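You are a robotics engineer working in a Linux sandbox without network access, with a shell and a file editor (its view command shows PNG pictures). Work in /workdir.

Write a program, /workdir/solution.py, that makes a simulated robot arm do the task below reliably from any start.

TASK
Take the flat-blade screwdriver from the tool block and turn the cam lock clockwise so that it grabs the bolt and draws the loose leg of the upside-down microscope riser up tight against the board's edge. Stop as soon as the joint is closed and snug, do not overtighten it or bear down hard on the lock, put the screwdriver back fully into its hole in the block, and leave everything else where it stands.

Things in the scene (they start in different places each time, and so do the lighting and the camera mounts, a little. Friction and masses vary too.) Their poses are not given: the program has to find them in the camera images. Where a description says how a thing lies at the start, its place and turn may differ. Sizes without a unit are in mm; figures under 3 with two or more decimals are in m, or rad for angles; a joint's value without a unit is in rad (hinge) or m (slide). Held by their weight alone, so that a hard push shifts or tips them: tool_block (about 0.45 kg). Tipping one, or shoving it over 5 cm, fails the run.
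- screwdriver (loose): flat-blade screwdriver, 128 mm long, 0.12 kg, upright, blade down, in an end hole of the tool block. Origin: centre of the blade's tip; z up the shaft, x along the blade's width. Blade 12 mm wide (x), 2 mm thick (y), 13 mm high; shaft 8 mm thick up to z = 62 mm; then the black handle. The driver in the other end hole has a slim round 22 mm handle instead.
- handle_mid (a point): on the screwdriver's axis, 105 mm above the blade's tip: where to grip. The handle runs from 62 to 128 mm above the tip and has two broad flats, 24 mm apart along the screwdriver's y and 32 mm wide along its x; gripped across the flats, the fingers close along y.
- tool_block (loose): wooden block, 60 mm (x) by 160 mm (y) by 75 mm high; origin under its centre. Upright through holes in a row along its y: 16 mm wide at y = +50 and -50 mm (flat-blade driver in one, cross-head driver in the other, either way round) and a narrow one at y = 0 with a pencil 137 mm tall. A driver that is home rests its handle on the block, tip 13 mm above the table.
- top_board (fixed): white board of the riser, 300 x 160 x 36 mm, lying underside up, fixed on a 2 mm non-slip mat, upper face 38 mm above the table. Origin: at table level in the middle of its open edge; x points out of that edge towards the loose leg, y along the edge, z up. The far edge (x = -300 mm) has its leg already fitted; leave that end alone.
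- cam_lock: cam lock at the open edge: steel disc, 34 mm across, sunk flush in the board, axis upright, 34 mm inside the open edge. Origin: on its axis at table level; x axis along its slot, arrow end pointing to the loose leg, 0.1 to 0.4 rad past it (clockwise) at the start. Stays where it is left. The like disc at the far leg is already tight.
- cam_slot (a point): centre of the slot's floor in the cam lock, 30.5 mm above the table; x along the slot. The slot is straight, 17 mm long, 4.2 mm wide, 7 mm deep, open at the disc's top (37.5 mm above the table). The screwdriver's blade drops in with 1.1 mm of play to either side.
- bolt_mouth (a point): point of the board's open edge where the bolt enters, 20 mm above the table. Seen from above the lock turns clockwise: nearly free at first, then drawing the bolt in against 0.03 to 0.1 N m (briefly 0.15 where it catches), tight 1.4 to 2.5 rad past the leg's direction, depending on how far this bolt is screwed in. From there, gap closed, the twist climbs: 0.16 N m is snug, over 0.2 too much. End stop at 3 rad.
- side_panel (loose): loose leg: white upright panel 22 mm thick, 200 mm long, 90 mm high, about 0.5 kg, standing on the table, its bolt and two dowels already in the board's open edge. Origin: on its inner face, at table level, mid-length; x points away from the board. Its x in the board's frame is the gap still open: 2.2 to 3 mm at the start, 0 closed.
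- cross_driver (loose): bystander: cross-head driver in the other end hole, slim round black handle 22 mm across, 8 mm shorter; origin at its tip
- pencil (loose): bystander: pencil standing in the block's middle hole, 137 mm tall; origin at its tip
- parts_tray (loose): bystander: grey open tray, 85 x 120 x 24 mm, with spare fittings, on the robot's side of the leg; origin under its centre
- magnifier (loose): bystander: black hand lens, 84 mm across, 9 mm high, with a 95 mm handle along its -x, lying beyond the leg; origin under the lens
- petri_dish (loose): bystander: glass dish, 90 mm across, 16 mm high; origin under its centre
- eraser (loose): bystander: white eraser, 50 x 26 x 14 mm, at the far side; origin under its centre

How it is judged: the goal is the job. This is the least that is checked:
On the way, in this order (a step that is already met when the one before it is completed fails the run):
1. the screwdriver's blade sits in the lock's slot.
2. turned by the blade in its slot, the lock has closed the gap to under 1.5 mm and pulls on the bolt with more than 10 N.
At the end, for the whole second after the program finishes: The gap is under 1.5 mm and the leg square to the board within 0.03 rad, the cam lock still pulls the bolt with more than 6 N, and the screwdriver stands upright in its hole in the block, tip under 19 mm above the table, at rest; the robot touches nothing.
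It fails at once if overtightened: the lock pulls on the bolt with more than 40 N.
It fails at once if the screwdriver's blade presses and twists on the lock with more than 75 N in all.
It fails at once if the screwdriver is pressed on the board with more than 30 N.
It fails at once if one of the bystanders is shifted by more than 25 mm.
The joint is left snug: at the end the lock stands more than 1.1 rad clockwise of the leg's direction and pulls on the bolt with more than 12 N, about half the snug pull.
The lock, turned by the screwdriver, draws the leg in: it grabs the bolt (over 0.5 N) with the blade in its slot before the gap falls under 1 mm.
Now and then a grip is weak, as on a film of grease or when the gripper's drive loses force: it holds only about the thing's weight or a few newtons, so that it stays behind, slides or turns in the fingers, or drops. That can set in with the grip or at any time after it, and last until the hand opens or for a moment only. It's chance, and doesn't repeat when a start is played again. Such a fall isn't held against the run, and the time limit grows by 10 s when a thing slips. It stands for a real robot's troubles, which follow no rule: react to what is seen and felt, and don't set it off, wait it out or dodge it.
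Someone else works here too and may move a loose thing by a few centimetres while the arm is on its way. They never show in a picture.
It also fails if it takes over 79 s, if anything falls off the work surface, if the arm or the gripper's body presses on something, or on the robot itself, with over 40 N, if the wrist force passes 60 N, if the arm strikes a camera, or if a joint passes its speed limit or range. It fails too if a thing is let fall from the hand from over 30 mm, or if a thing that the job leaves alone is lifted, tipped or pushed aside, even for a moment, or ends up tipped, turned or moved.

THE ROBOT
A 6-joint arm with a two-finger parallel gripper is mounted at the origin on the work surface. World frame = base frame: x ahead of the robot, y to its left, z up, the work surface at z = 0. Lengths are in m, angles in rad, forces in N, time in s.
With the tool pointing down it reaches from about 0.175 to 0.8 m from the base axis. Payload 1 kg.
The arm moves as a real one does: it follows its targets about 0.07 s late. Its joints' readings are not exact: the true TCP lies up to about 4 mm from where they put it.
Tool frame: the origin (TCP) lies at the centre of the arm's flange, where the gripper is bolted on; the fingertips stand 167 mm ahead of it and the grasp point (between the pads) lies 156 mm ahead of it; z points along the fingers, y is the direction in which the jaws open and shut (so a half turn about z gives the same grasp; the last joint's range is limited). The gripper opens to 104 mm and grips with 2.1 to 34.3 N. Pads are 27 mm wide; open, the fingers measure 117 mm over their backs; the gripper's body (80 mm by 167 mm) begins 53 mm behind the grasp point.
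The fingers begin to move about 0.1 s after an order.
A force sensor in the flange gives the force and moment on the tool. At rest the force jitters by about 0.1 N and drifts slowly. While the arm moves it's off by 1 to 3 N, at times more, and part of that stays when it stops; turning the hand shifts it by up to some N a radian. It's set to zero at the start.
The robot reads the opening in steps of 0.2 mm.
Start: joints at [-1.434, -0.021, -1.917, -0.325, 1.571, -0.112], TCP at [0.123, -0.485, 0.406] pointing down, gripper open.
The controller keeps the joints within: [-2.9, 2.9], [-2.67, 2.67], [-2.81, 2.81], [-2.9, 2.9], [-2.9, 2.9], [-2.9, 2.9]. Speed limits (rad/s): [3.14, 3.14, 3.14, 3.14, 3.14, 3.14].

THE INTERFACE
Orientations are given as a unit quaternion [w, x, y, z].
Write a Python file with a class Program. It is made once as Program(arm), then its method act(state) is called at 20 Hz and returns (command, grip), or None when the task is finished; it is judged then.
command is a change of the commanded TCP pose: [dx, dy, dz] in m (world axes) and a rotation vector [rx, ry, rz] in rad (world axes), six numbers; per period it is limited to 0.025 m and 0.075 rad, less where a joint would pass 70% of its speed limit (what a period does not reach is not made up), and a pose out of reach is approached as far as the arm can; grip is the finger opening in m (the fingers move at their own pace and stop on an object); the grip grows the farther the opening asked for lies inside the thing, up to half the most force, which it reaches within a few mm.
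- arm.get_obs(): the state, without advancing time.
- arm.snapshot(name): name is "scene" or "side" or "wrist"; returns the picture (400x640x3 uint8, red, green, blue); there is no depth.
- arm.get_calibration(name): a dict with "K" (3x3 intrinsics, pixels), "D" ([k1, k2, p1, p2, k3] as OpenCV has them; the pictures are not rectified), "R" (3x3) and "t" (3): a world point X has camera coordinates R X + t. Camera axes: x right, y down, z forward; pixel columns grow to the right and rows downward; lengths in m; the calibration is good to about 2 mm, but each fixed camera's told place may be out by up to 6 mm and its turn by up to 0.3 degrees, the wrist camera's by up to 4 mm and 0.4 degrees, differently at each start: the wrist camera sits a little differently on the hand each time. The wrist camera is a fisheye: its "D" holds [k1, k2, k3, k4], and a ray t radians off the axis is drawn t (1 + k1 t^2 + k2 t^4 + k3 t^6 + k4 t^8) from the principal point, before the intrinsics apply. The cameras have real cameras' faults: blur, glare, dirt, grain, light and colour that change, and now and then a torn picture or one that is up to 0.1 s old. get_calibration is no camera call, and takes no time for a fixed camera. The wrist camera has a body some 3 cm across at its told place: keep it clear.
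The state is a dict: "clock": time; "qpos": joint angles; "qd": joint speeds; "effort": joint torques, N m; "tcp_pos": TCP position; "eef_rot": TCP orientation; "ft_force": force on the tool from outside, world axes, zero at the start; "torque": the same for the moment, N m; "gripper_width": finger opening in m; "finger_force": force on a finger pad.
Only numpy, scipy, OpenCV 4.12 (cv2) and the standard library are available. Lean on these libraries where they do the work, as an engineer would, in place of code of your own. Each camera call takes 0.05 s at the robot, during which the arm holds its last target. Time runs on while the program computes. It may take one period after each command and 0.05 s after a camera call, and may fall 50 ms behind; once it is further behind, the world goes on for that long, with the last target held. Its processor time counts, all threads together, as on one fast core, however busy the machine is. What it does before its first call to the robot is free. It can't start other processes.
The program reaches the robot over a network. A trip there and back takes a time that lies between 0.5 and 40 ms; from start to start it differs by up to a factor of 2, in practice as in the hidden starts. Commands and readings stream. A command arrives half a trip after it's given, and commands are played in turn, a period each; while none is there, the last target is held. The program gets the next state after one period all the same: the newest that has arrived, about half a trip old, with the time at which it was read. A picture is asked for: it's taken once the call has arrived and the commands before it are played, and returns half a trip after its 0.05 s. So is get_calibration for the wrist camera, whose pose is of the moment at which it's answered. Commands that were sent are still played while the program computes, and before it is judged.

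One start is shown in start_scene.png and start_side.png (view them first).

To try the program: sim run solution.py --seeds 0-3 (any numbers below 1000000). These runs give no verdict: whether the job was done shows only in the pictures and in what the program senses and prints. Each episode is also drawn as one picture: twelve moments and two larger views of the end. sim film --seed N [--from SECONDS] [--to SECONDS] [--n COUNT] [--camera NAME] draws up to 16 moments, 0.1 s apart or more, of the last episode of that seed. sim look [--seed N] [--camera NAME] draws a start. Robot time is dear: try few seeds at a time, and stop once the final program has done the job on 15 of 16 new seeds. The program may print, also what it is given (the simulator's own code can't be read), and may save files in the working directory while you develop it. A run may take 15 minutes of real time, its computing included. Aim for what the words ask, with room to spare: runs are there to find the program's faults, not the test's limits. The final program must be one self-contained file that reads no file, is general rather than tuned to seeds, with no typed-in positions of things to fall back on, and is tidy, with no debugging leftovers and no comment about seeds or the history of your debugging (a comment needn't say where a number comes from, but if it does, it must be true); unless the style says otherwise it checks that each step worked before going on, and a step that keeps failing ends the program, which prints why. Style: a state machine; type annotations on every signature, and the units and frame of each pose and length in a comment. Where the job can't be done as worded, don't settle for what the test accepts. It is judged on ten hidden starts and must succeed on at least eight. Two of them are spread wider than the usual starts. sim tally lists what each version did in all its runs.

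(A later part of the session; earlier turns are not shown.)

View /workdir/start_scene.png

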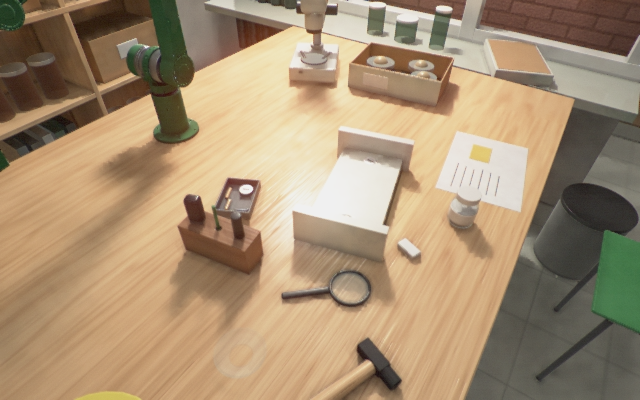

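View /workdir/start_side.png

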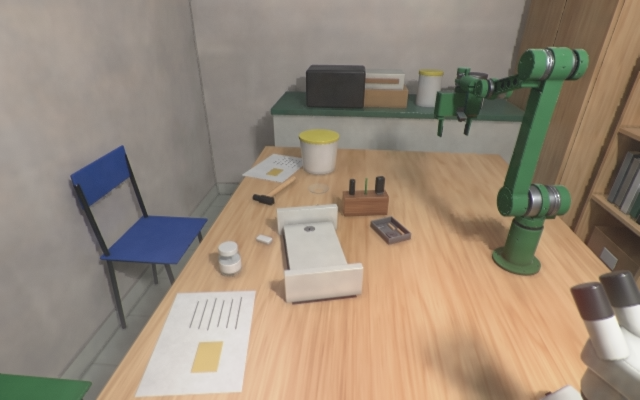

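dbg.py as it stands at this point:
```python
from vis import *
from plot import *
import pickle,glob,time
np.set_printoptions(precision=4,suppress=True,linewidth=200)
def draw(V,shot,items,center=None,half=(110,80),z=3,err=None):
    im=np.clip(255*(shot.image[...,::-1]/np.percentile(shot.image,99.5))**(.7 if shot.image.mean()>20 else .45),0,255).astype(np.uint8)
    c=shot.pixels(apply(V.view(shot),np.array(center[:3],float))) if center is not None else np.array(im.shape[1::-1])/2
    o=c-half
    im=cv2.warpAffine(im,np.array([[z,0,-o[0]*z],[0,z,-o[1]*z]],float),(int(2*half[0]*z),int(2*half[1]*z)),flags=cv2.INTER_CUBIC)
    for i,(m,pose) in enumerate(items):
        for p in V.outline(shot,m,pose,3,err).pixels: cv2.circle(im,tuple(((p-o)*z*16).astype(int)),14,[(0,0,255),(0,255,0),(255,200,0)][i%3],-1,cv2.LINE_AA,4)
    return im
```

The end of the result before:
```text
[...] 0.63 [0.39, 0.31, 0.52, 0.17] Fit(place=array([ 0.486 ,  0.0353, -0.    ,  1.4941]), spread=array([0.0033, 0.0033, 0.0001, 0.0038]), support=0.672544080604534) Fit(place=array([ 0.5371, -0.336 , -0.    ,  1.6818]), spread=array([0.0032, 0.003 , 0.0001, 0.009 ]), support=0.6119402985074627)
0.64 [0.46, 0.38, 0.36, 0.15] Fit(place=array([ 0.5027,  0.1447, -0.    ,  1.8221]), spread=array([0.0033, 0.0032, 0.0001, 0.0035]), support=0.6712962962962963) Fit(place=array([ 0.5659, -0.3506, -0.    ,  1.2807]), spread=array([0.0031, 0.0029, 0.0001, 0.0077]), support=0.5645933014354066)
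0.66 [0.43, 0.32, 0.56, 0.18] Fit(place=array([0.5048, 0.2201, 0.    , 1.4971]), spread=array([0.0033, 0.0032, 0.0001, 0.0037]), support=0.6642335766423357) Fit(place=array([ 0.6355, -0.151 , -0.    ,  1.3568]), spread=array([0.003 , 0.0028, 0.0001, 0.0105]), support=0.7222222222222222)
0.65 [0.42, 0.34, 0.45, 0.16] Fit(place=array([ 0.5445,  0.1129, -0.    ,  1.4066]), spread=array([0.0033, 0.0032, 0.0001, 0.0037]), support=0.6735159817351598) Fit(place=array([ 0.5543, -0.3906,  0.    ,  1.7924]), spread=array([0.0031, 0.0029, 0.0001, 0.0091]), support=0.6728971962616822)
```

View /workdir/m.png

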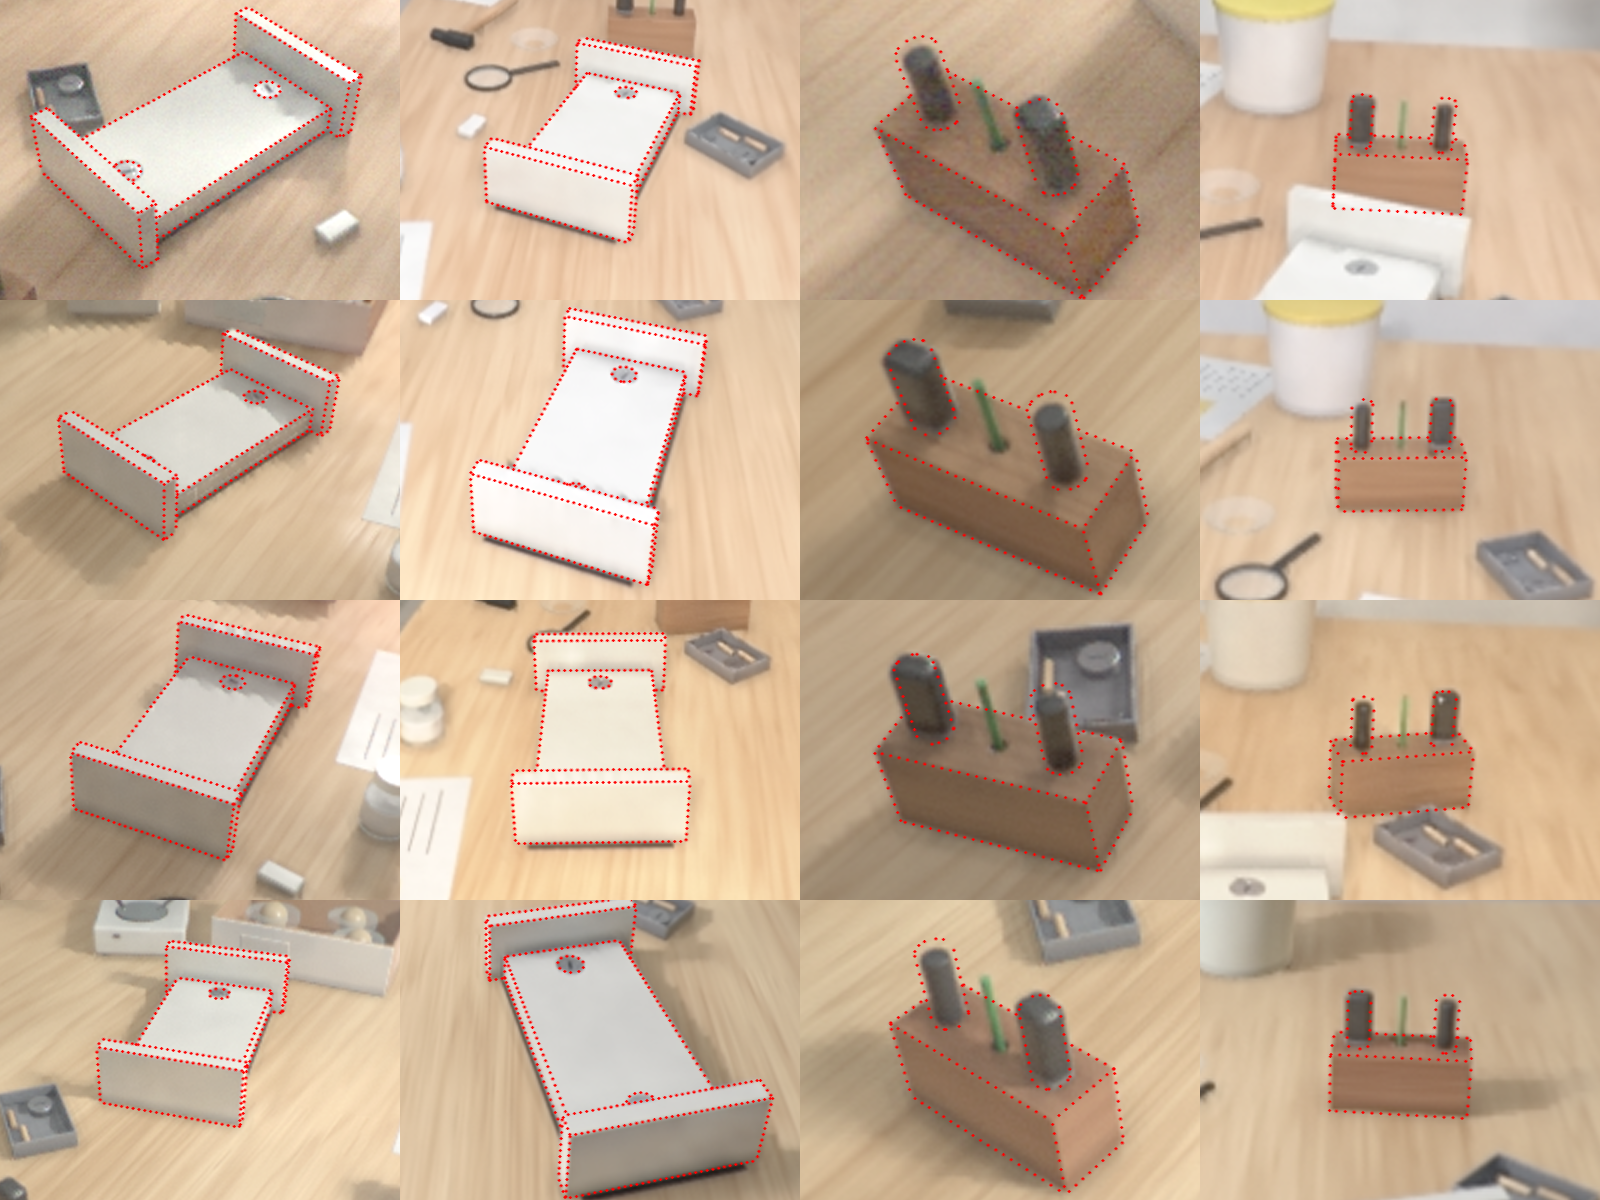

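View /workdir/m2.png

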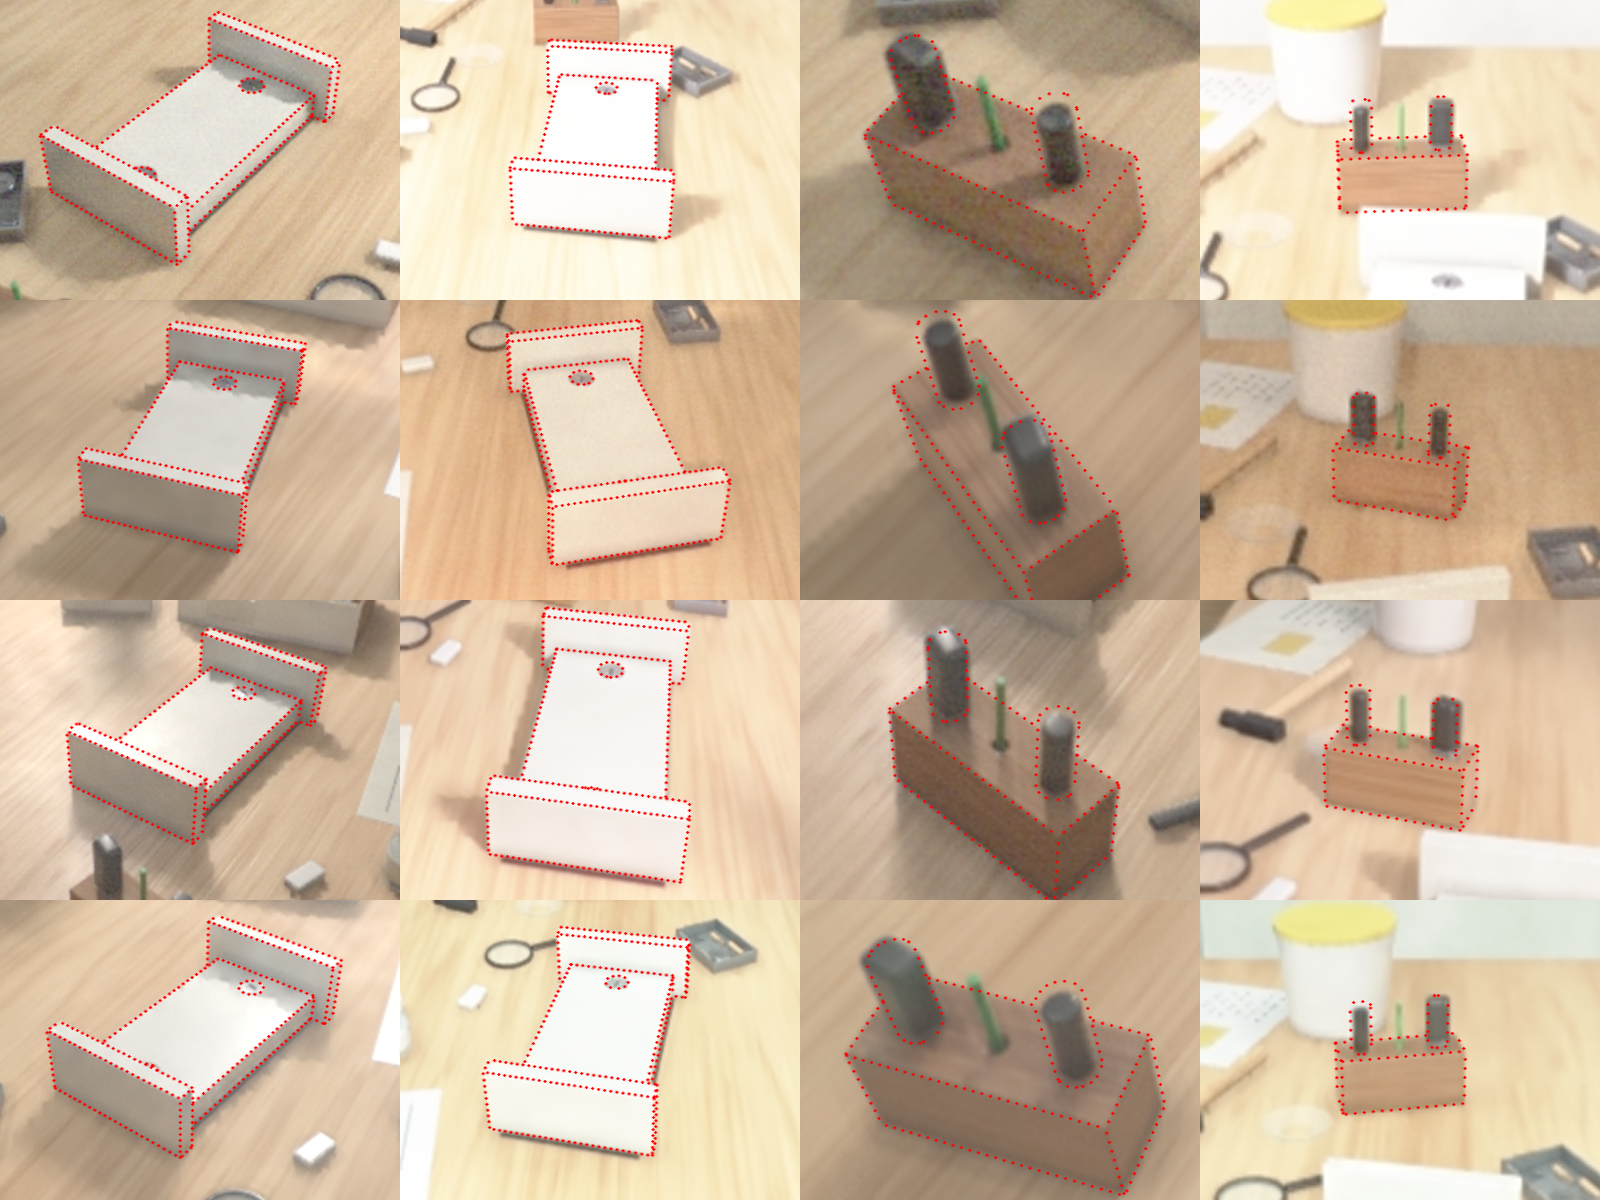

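```bash
cd /workdir; cat > x1.py <<'E'

import pickle,time
np.set_printoptions(precision=4,suppress=True,linewidth=200)
def down(y): return Rotation.from_euler('z',y)*Rotation.from_euler('x',np.pi)
class Program:
    def __init__(s,arm):
        s.arm=arm; s.g=s.run(); s.log=[]; s.raw=[]; s.grip=0.104; s.V=Vision()
    def act(s,st):
        s.st=st; s.log.append(st)
        return next(s.g,None)
    def move(s,p,yaw,v=0.35,settle=7):
        p0=s.p.copy();y0=s.yaw; n=int(np.ceil(20*max(0.4,1.5*np.linalg.norm(p-p0)/v,1.5*abs(yaw-y0)/1.4)))
        for i in range(1,n+1):
            u=i/n;u=u*u*(3-2*u); pn=p0+u*(np.array(p)-p0); yn=y0+u*(yaw-y0)
            c=np.r_[pn-s.p,0,0,yn-s.yaw]; s.p=pn;s.yaw=yn
            yield c,s.grip
        for i in range(settle): yield np.zeros(6),s.grip
        print(round(s.st['clock'],2),s.st['tcp_pos']-s.p,(Rotation.from_quat(s.st['eef_rot'],scalar_first=True)*down(s.yaw).inv()).as_rotvec(),s.st['qpos'])
    def snap(s,n,tag):
        ims=[s.arm.snapshot(n) for _ in range(2)]; st=s.arm.get_obs(); c=s.arm.get_calibration(n)
        s.raw.append((tag,n,c,ims,st))
        if n not in s.cams: s.cams[n]=Camera(c,n=='wrist')
        return Shot(n,s.cams[n],s.cams[n].develop(ims),transform(c['R'],c['t']))
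    def run(s):
        s.cams={}; V=s.V
        s.p=s.st['tcp_pos'].copy(); R=Rotation.from_quat(s.st['eef_rot'],scalar_first=True).as_matrix(); s.yaw=np.arctan2(R[1,0],R[0,0])
        shots=[s.snap(n,'fixed') for n in ('scene','side')]
        w,r=colour_maps(V,shots)
        R=[V.search(shots,RISER,p,0.032,0.004,np.arange(-.15,.16,.03),8) for p in patches(w,0.34,0.17,2)]
        B=[V.search(shots,BLOCK,p,0.02,0.004,np.arange(-.3,.31,.06)) for p in patches(r,0.06,0.16,2)]
        fr=V.refine(shots,RISER,max(R,key=lambda a:a[1])[0],[.01,.01,1e-4,.05],learn=True).place
        fb=V.refine(shots,BLOCK,max(B,key=lambda a:a[1])[0],[.01,.01,1e-4,.1]).place
        print(s.arm.get_obs()['clock'],R,B)
        if heading(fr[3])@(fb-fr)[:3]<0: fr[3]=wrap(fr[3]+np.pi)
        lock=fr[:3]+0.116*heading(fr[3])
        for k in range(3):
            yield from s.move(lock+[0,0,.33],fr[3]+k*1.45); s.snap('wrist','lock')
        a=wrap(fb[3]+np.pi/2,np.pi)
        yield from s.move(fb[:3]+[0,0,.35],a); s.snap('wrist','block'); s.snap('scene','block');s.snap('side','block')
        yield from s.move(fb[:3]+[0,0,.33]-0.05*heading(a),a); s.snap('wrist','block')
        yield from s.move(fb[:3]+[0,0,.33]+0.05*heading(a),a); s.snap('wrist','block')
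        yield from s.move(fb[:3]+[0,0,.33],a-1.4); s.snap('wrist','block')
        pickle.dump((s.raw,s.log,fr,fb),open(f'd/c_{fr[0]:.2f}_{fr[1]:.2f}.pkl','wb'))
E
cat vis.py x1.py > p3.py; time sim run p3.py --seeds 0,1,2,5,6,8,9,10; ls d
```

```text
seed 0: ran (14.64 s, 0.23 s of it while the program computed)
  peaks (forces smoothed over 0.04 s; joint_speed as a share of its limit): {'wrist_N': 1.86, 'joint_speed': 0.43}
  printed:
    0.4917 [(array([0.537, 0.023, 0.   , 1.279]), 0.4846243375964821), (array([0.541, 0.007, 0.   , 1.279]), 0.35043829788946745)] [(array([ 0.466 , -0.328 ,  0.    ,  1.5708]), 0.46565966029743566), (array([ 0.514, -0.277,  0.   ,  0.   ]), 0.20609537308273482)]
    3.24 [-0.0001  0.0002  0.0009] [-0.0015  0.0006 -0.0003] [-0.2987  0.1186 -1.9976 -0.5453  1.5691  1.564 ]
    5.35 [-0.     -0.0002  0.0009] [-0.0001 -0.0001  0.0016] [-0.2995  0.1191 -1.9974 -0.5457  1.5707  0.1114]
    7.45 [-0.     -0.0001  0.0009] [ 0.0009 -0.0004  0.0004] [-0.2995  0.1191 -1.9973 -0.5457  1.5718 -1.3374]
    9.05 [-0.0005 -0.0008  0.0008] [ 0.0009 -0.0009 -0.003 ] [-0.7154  0.2394 -1.7903 -0.4591  1.572  -0.7393]
    10.22 [ 0.0003 -0.0003  0.001 ] [-0.0001 -0.0003  0.0016] [-0.7774  0.1659 -1.9427 -0.5381  1.571  -0.8058]
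    11.18 [0.0003 0.0009 0.001 ] [ 0.0001 -0.0005  0.0004] [-0.6568  0.3695 -1.6792 -0.4782  1.5712 -0.684 ]
    13.18 [-0.0004 -0.0011  0.0008] [-0.0007  0.0008 -0.0024] [-0.7156  0.2675 -1.817  -0.5136  1.5697  0.6599]
seed 1: ran (15.96 s, 0.23 s of it while the program computed)
  peaks (forces smoothed over 0.04 s; joint_speed as a share of its limit): {'wrist_N': 1.62, 'joint_speed': 0.43}
  printed:
    0.4833 [(array([0.413 , 0.277 , 0.    , 1.8326]), 0.46508363637413996), (array([0.413 , 0.293 , 0.    , 1.8326]), 0.39259509432847334)] [(array([ 0.439, -0.223,  0.   ,  1.489]), 0.4540180306900253), (array([ 0.489 , -0.179 ,  0.    ,  3.1198]), 0.2190568368971478)]
    3.98 [-0.0002 -0.0002  0.0009] [-0.0016 -0.0003 -0.0002] [ 0.2438  0.0022 -2.1223 -0.5535  1.5691  1.5468]
    6.08 [-0.     -0.0002  0.0009] [ 0.0002 -0.0001  0.0016] [ 0.2436  0.0024 -2.1221 -0.5538  1.5709  0.0947]
    8.16 [-0.0001 -0.0001  0.0009] [0.0009 0.0001 0.0005] [ 0.2436  0.0024 -2.1221 -0.5537  1.5717 -1.3542]
    10.45 [-0.0004 -0.0006  0.0008] [ 0.0011 -0.0008 -0.0024] [-0.5865  0.0215 -2.0392 -0.4899  1.5721 -0.5088]
    11.59 [ 0.0003 -0.0002  0.001 ] [ 0.0002 -0.0005  0.0017] [-0.6399 -0.0774 -2.198  -0.5501  1.5712 -0.5663]
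    12.53 [0.     0.0008 0.0009] [ 0.0001 -0.0004  0.0005] [-0.5378  0.1775 -1.929  -0.536   1.5711 -0.463 ]
    14.52 [-0.0005 -0.0016  0.0009] [-0.0008  0.0006 -0.0034] [-0.5882  0.0543 -2.0684 -0.5518  1.5698  0.8905]
seed 2: ran (16.08 s, 0.26 s of it while the program computed)
  peaks (forces smoothed over 0.04 s; joint_speed as a share of its limit): {'wrist_N': 1.84, 'joint_speed': 0.43}
  printed:
    0.5167 [(array([0.501, 0.228, 0.   , 1.339]), 0.45902421601974014), (array([0.502, 0.212, 0.   , 1.339]), 0.3611148413219124)] [(array([ 0.531 , -0.337 ,  0.    ,  1.7126]), 0.4504021343603049), (array([ 0.578, -0.277,  0.   ,  0.   ]), 0.15206004513634575)]
    3.87 [-0.0002  0.      0.0008] [-0.0017 -0.     -0.0003] [ 0.1172  0.0327 -2.0911 -0.5528  1.5691  1.9309]
    5.97 [-0.     -0.0002  0.0009] [-0.0001 -0.0001  0.0016] [ 0.1166  0.033  -2.0909 -0.5532  1.5707  0.4784]
    8.07 [-0.     -0.0002  0.0009] [ 0.001  -0.      0.0004] [ 0.1166  0.033  -2.0909 -0.5532  1.5718 -0.9704]
    10.51 [-0.0004 -0.0006  0.0009] [ 0.001  -0.0009 -0.002 ] [-0.6535  0.3883 -1.5921 -0.4097  1.5721 -0.7924]
    11.68 [ 0.0004 -0.0002  0.0009] [ 0.0003 -0.0005  0.0019] [-0.7125  0.3185 -1.7495 -0.4974  1.5713 -0.8553]
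    12.62 [0.0002 0.0008 0.0011] [-0.     -0.0005  0.0001] [-0.5975  0.5118 -1.4714 -0.4127  1.571  -0.7385]
    14.62 [-0.0005 -0.0014  0.0007] [-0.0007  0.0007 -0.0027] [-0.6545  0.4133 -1.6179 -0.4603  1.5698  0.6073]
seed 5: ran (14.69 s, 0.3 s of it while the program computed)
  peaks (forces smoothed over 0.04 s; joint_speed as a share of its limit): {'wrist_N': 1.84, 'joint_speed': 0.43}
  printed:
    0.5417 [(array([0.486 , 0.038 , 0.    , 1.5108]), 0.3864993144873003), (array([0.483 , 0.014 , 0.    , 1.4808]), 0.30807852903088795)] [(array([ 0.539 , -0.338 ,  0.    ,  1.7017]), 0.5172646395450967), (array([ 0.583, -0.283,  0.   ,  0.12 ]), 0.1667212656006121)]
    3.24 [-0.0001  0.0002  0.0009] [-0.0016  0.0006 -0.0002] [-0.2818  0.0326 -2.0911 -0.5528  1.5691  1.3657]
    5.33 [-0.     -0.0001  0.0009] [ 0.0009 -0.0003  0.0016] [-0.2826  0.033  -2.0908 -0.5531  1.5717 -0.0869]
    7.42 [-0.     -0.0002  0.0009] [ 0.0002 -0.0002  0.0003] [-0.2828  0.033  -2.0908 -0.5532  1.571  -1.5358]
    9.17 [-0.0005 -0.001   0.0008] [ 0.0008 -0.0007 -0.0031] [-0.6489  0.4011 -1.5743 -0.4047  1.5718 -0.7575]
    10.32 [ 0.0002 -0.0004  0.0009] [ 0.0001 -0.0005  0.0013] [-0.7053  0.3277 -1.737  -0.4941  1.5712 -0.8183]
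    11.25 [0.0003 0.001  0.0012] [-0.     -0.0005  0.0006] [-0.5942  0.5269 -1.4482 -0.4047  1.5711 -0.7066]
    13.24 [-0.0005 -0.0015  0.0007] [-0.0007  0.0008 -0.0028] [-0.6494  0.4255 -1.6003 -0.4549  1.5698  0.6417]
seed 6: ran (15.66 s, 0.23 s of it while the program computed)
  peaks (forces smoothed over 0.04 s; joint_speed as a share of its limit): {'wrist_N': 1.26, 'joint_speed': 0.44}
  printed:
    0.4833 [(array([0.505 , 0.223 , 0.    , 1.5108]), 0.43037553591148875), (array([0.514 , 0.303 , 0.    , 1.4508]), 0.20426639519642256)] [(array([ 0.633 , -0.15  ,  0.    ,  1.3799]), 0.5627703985894772), (array([ 0.708, -0.12 ,  0.   ,  2.678]), 0.1764903718774969)]
    3.88 [-0.0001 -0.0001  0.0009] [-0.0017 -0.0001 -0.0004] [ 0.0973  0.0966 -2.0224 -0.5482  1.5691  1.7417]
    5.97 [-0.     -0.0002  0.0009] [-0.0001 -0.0001  0.0016] [ 0.097   0.0969 -2.0223 -0.5484  1.5707  0.2895]
    8.06 [-0.     -0.0001  0.0009] [ 0.001  -0.0001  0.0005] [ 0.097   0.0968 -2.0223 -0.5485  1.5718 -1.1594]
    10.15 [-0.0002 -0.001   0.0008] [ 0.0012 -0.0005 -0.0028] [-0.3204  0.4522 -1.501  -0.3825  1.5721 -0.1049]
    11.29 [0.0006 0.0007 0.0009] [ 0.0004 -0.0004  0.0016] [-0.3261  0.3477 -1.7098 -0.4869  1.5713 -0.115 ]
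    12.22 [-0.0008 -0.0018  0.0013] [-0.0014 -0.0001 -0.0021] [-0.3138  0.6062 -1.3241 -0.3601  1.5695 -0.099 ]
    14.22 [0.0004 0.0005 0.0007] [-0.0007  0.0005  0.0009] [-0.3177  0.4755 -1.527  -0.4315  1.5699  1.294 ]
seed 8: ran (14.94 s, 0.23 s of it while the program computed)
  peaks (forces smoothed over 0.04 s; joint_speed as a share of its limit): {'wrist_N': 1.83, 'joint_speed': 0.43}
  printed:
    0.475 [(array([0.457 , 0.068 , 0.    , 1.7617]), 0.3542581956901451), (array([0.456 , 0.052 , 0.    , 1.7317]), 0.34902124761808845)] [(array([ 0.558 , -0.27  ,  0.    ,  1.7508]), 0.40957827255374096), (array([ 0.601, -0.21 ,  0.   ,  0.12 ]), 0.19518379444698636)]
    3.27 [-0.0001  0.      0.0009] [-0.0018  0.0004 -0.0001] [-0.2177  0.0216 -2.1026 -0.5533  1.5689  1.1519]
    5.36 [-0.     -0.0002  0.0009] [ 0.0008 -0.0003  0.0015] [-0.2183  0.0218 -2.1024 -0.5535  1.5716 -0.3004]
    7.45 [-0.     -0.0002  0.0009] [ 0.0001 -0.0001  0.0004] [-0.2184  0.0218 -2.1024 -0.5534  1.5709 -1.7493]
    9.44 [-0.0004 -0.001   0.0008] [ 0.0009 -0.0006 -0.003 ] [-0.5418  0.3584 -1.6338 -0.4215  1.5718 -0.6851]
    10.57 [ 0.0004 -0.0001  0.0009] [ 0.     -0.0003  0.0018] [-0.5948  0.28   -1.8004 -0.5099  1.571  -0.743 ]
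    11.52 [0.     0.0008 0.0011] [ 0.0001 -0.0005  0.0003] [-0.4905  0.4896 -1.5048 -0.424   1.5711 -0.6372]
    13.5 [-0.0002 -0.0011  0.0007] [-0.0008  0.0006 -0.0021] [-0.5416  0.3837 -1.6599 -0.4727  1.5698  0.7141]
seed 9: ran (15.02 s, 0.19 s of it while the program computed)
  peaks (forces smoothed over 0.04 s; joint_speed as a share of its limit): {'wrist_N': 1.83, 'joint_speed': 0.43}
  printed:
    0.4583 [(array([0.468 , 0.073 , 0.    , 1.7317]), 0.4146171663668735), (array([0.467 , 0.057 , 0.    , 1.7317]), 0.38985582782644057)] [(array([ 0.6   , -0.273 ,  0.    ,  1.7617]), 0.40258635288823846), (array([ 0.644, -0.214,  0.   ,  0.18 ]), 0.1570413986618599)]
    3.26 [-0.0001  0.0001  0.0009] [-0.0017  0.0004 -0.0002] [-0.2238  0.0341 -2.0897 -0.5529  1.5691  1.1872]
    5.36 [-0.     -0.0001  0.0009] [ 0.0008 -0.0003  0.0016] [-0.2244  0.0343 -2.0895 -0.5531  1.5717 -0.2652]
    7.47 [-0.     -0.0002  0.0008] [ 0.0001 -0.0001  0.0004] [-0.2245  0.0343 -2.0895 -0.5531  1.5709 -1.714 ]
    9.42 [-0.0004 -0.0011  0.0008] [ 0.001  -0.0007 -0.0032] [-0.5096  0.4774 -1.4641 -0.3707  1.572  -0.6763]
    10.59 [ 0.0003 -0.0003  0.0009] [ 0.0001 -0.0004  0.0013] [-0.5585  0.395  -1.6437 -0.4682  1.5711 -0.7296]
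    11.55 [0.0001 0.0011 0.0012] [ 0.     -0.0006  0.0006] [-0.4616  0.6102 -1.3177 -0.3577  1.5711 -0.6321]
    13.55 [-0.0003 -0.0012  0.0007] [-0.0008  0.0007 -0.0021] [-0.5095  0.5001 -1.4902 -0.4193  1.5698  0.7228]
seed 10: ran (16.15 s, 0.23 s of it while the program computed)
  peaks (forces smoothed over 0.04 s; joint_speed as a share of its limit): {'wrist_N': 1.66, 'joint_speed': 0.43}
  printed:
    0.4917 [(array([0.615 , 0.168 , 0.    , 1.5408]), 0.40026235029541324), (array([0.616 , 0.152 , 0.    , 1.5408]), 0.46254830490066207)] [(array([ 0.453, -0.36 ,  0.   ,  1.309]), 0.48715354329314686), (array([ 0.514 , -0.43  ,  0.    ,  0.1418]), 0.14950273123132177)]
    3.94 [-0.0001  0.0002  0.0009] [-0.0016  0.0001 -0.0001] [-0.0275  0.3783 -1.6672 -0.4746  1.5692  1.5584]
    6.04 [-0.     -0.0002  0.0009] [-0.0001 -0.      0.0016] [-0.0282  0.3785 -1.6669 -0.4746  1.5707  0.106 ]
    8.15 [-0.     -0.0002  0.0009] [ 0.001  -0.      0.0004] [-0.0282  0.3785 -1.6669 -0.4746  1.5718 -1.3428]
    10.55 [-0.0004 -0.0005  0.0009] [ 0.0011 -0.0012 -0.002 ] [-0.7708  0.267  -1.7552 -0.4515  1.5724 -0.4973]
    11.72 [ 0.0005 -0.0002  0.001 ] [ 0.0001 -0.0004  0.0017] [-0.8139  0.1769 -1.9297 -0.536   1.5712 -0.5442]
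    12.68 [0.0003 0.0008 0.0011] [-0.0001 -0.0004  0.0006] [-0.7302  0.4106 -1.6209 -0.4611  1.571  -0.4593]
    14.68 [-0.0006 -0.0014  0.0008] [-0.0007  0.001  -0.0026] [-0.7721  0.2946 -1.7815 -0.5052  1.5696  0.902 ]
seed 0 drawn, picture: /workdir/pics/film_31_0.png
seed 1 drawn, picture: /workdir/pics/film_31_1.png
seed 2 drawn, picture: /workdir/pics/film_31_2.png
seed 5 drawn, picture: /workdir/pics/film_31_5.png
seed 6 drawn, picture: /workdir/pics/film_31_6.png
seed 8 drawn, picture: /workdir/pics/film_31_8.png
seed 9 drawn, picture: /workdir/pics/film_31_9.png
seed 10 drawn, picture: /workdir/pics/film_31_10.png
8 run
a_1799216858.03.pkl
a_1799216858.56.pkl
a_1799216859.14.pkl
a_1799216861.31.pkl
a_1799216889.40.pkl
a_1799216889.60.pkl
a_1799216891.83.pkl
a_1799216893.32.pkl
b_1799217051.35.pkl
b_1799217053.12.pkl
c_0.41_0.28.pkl
c_0.45_0.07.pkl
c_0.46_0.06.pkl
c_0.49_0.04.pkl
c_0.50_0.22.pkl
c_0.54_0.01.pkl
c_0.62_0.15.pkl
p0.pkl

real	2m12.183s
user	0m0.059s
sys	0m0.022s
```

```bash
cd /workdir; cat >> dbg.py <<'E'
_c={}
def mk(raw):
    tag,n,c,ims,st=raw
    if n not in _c: _c[n]=Camera(c,n=='wrist')
    s=Shot(n,_c[n],_c[n].develop(ims),transform(c['R'],c['t']))
    if n=='wrist':
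        s.hand=transform(Rotation.from_quat(st['eef_rot'],scalar_first=True).as_matrix(),st['tcp_pos']); s.fingers=gripper(st['gripper_width'])
    return s
E
cat >> vis.py <<'E'


def gripper(opening: float) -> list[Solid]:
    """The body and the fingers (tool frame, m), a little enlarged, at an opening (m)."""
    inner, outer = opening / 2 - 0.003, opening / 2 + 0.013
    return [box((-0.02, 0.02), (-0.09, 0.09), (0.0, 0.105)),
            *(box((-0.016, 0.016), (side * inner, side * outer), (0.09, 0.171)) for side in (-1, 1))]
E
cat > t3.py <<'E'
from dbg import *
out=[];out2=[]
for f in sorted(glob.glob('d/c_*')):
    raw,log,fr,fb=pickle.load(open(f,'rb')); V=Vision(); S=[mk(r) for r in raw]
    t=time.process_time()
    p,sc=V.search(S[2:5],RISER,fr,0.026,0.002,[-.02,0,.02],10)
    fit=V.refine(S[2:5],RISER,p,[.004,.004,.002,.02],learn=True,spacing=5)
    print(f,round(time.process_time()-t,2),sc,p-fr,fit.place-fr,fit.spread,fit.support,V.error[12:],np.sqrt(V.covariance.diagonal()[12:]))
    lock=fit.place[:3]+.116*heading(fit.place[3])+[0,0,.038]
    out+=[draw(V,s,[(RISER,upright(fit.place))],lock,(133.4,66.7),2) for s in S[2:5]]
    out2+=[draw(V,S[i],[],fb+[0,0,.1,0],(200,140),1) for i in (5,8,9,10)]
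cv2.imwrite('m.png',grid(out,3));cv2.imwrite('m2.png',grid(out2,4))
E
export OMP_NUM_THREADS=1 OPENBLAS_NUM_THREADS=1; python3 t3.py
```

View /workdir/m.png

View /workdir/m2.png

```text
d/c_0.41_0.28.pkl 0.35 0.6160828798652971 [-0.002  0.008  0.     0.   ] [-0.002   0.0073  0.0012  0.0049] [0.0005 0.0002 0.0016 0.0039] 0.5619678334910123 [ 0.0004  0.0002 -0.002   0.0014 -0.0004 -0.0004] [0.0005 0.0006 0.0015 0.0016 0.002  0.0037]
d/c_0.45_0.07.pkl 0.28 0.5040923708505283 [0.    0.006 0.    0.   ] [ 0.0012  0.0055  0.0017 -0.0069] [0.0005 0.0001 0.0016 0.0039] 0.5974025974025974 [ 0.0013  0.0013 -0.0023  0.0008 -0.0036 -0.001 ] [0.0005 0.0006 0.0015 0.0015 0.0019 0.0037]
d/c_0.46_0.06.pkl 0.25 0.4402756825848093 [ 0.002 -0.002  0.     0.   ] [ 0.0022 -0.0006  0.0021  0.    ] [0.0005 0.0001 0.0016 0.0039] 0.5234159779614325 [ 0.0023 -0.     -0.0035  0.0018  0.0015  0.0001] [0.0006 0.0006 0.0015 0.0014 0.0019 0.0037]
d/c_0.49_0.04.pkl 0.21 0.6554937980071618 [ 0.006 -0.     0.     0.   ] [ 0.004   0.0015  0.0007 -0.0037] [0.0005 0.0001 0.0016 0.0039] 0.6560747663551402 [-0.0015 -0.0013 -0.0014  0.0028  0.0115  0.0038] [0.0005 0.0006 0.0015 0.0016 0.0018 0.0037]
d/c_0.50_0.22.pkl 0.25 0.4099871109354706 [ 0.002 -0.     0.     0.   ] [0.0026 0.0012 0.0029 0.0003] [0.0005 0.0001 0.0016 0.0039] 0.5576748410535877 [ 0.0019 -0.     -0.0047 -0.0028  0.0003 -0.0002] [0.0006 0.0006 0.0015 0.0015 0.002  0.0037]
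d/c_0.54_0.01.pkl 0.21 0.40176909087134194 [0.004 0.002 0.    0.   ] [ 0.0052  0.0035  0.0021 -0.0013] [0.0005 0.0002 0.0016 0.0039] 0.5914163090128756 [ 0.0023  0.0022 -0.0028 -0.0002 -0.0018 -0.001 ] [0.0005 0.0006 0.0015 0.0016 0.0018 0.0037]
d/c_0.62_0.15.pkl 0.23 0.49790028266186986 [-0.002  0.002  0.     0.   ] [ 0.0009  0.0006  0.0009 -0.0009] [0.0005 0.0001 0.0016 0.0039] 0.5869767441860465 [-0.0013  0.0019 -0.0009 -0.0003 -0.0019  0.    ] [0.0005 0.0006 0.0015 0.0017 0.0018 0.0037]
```

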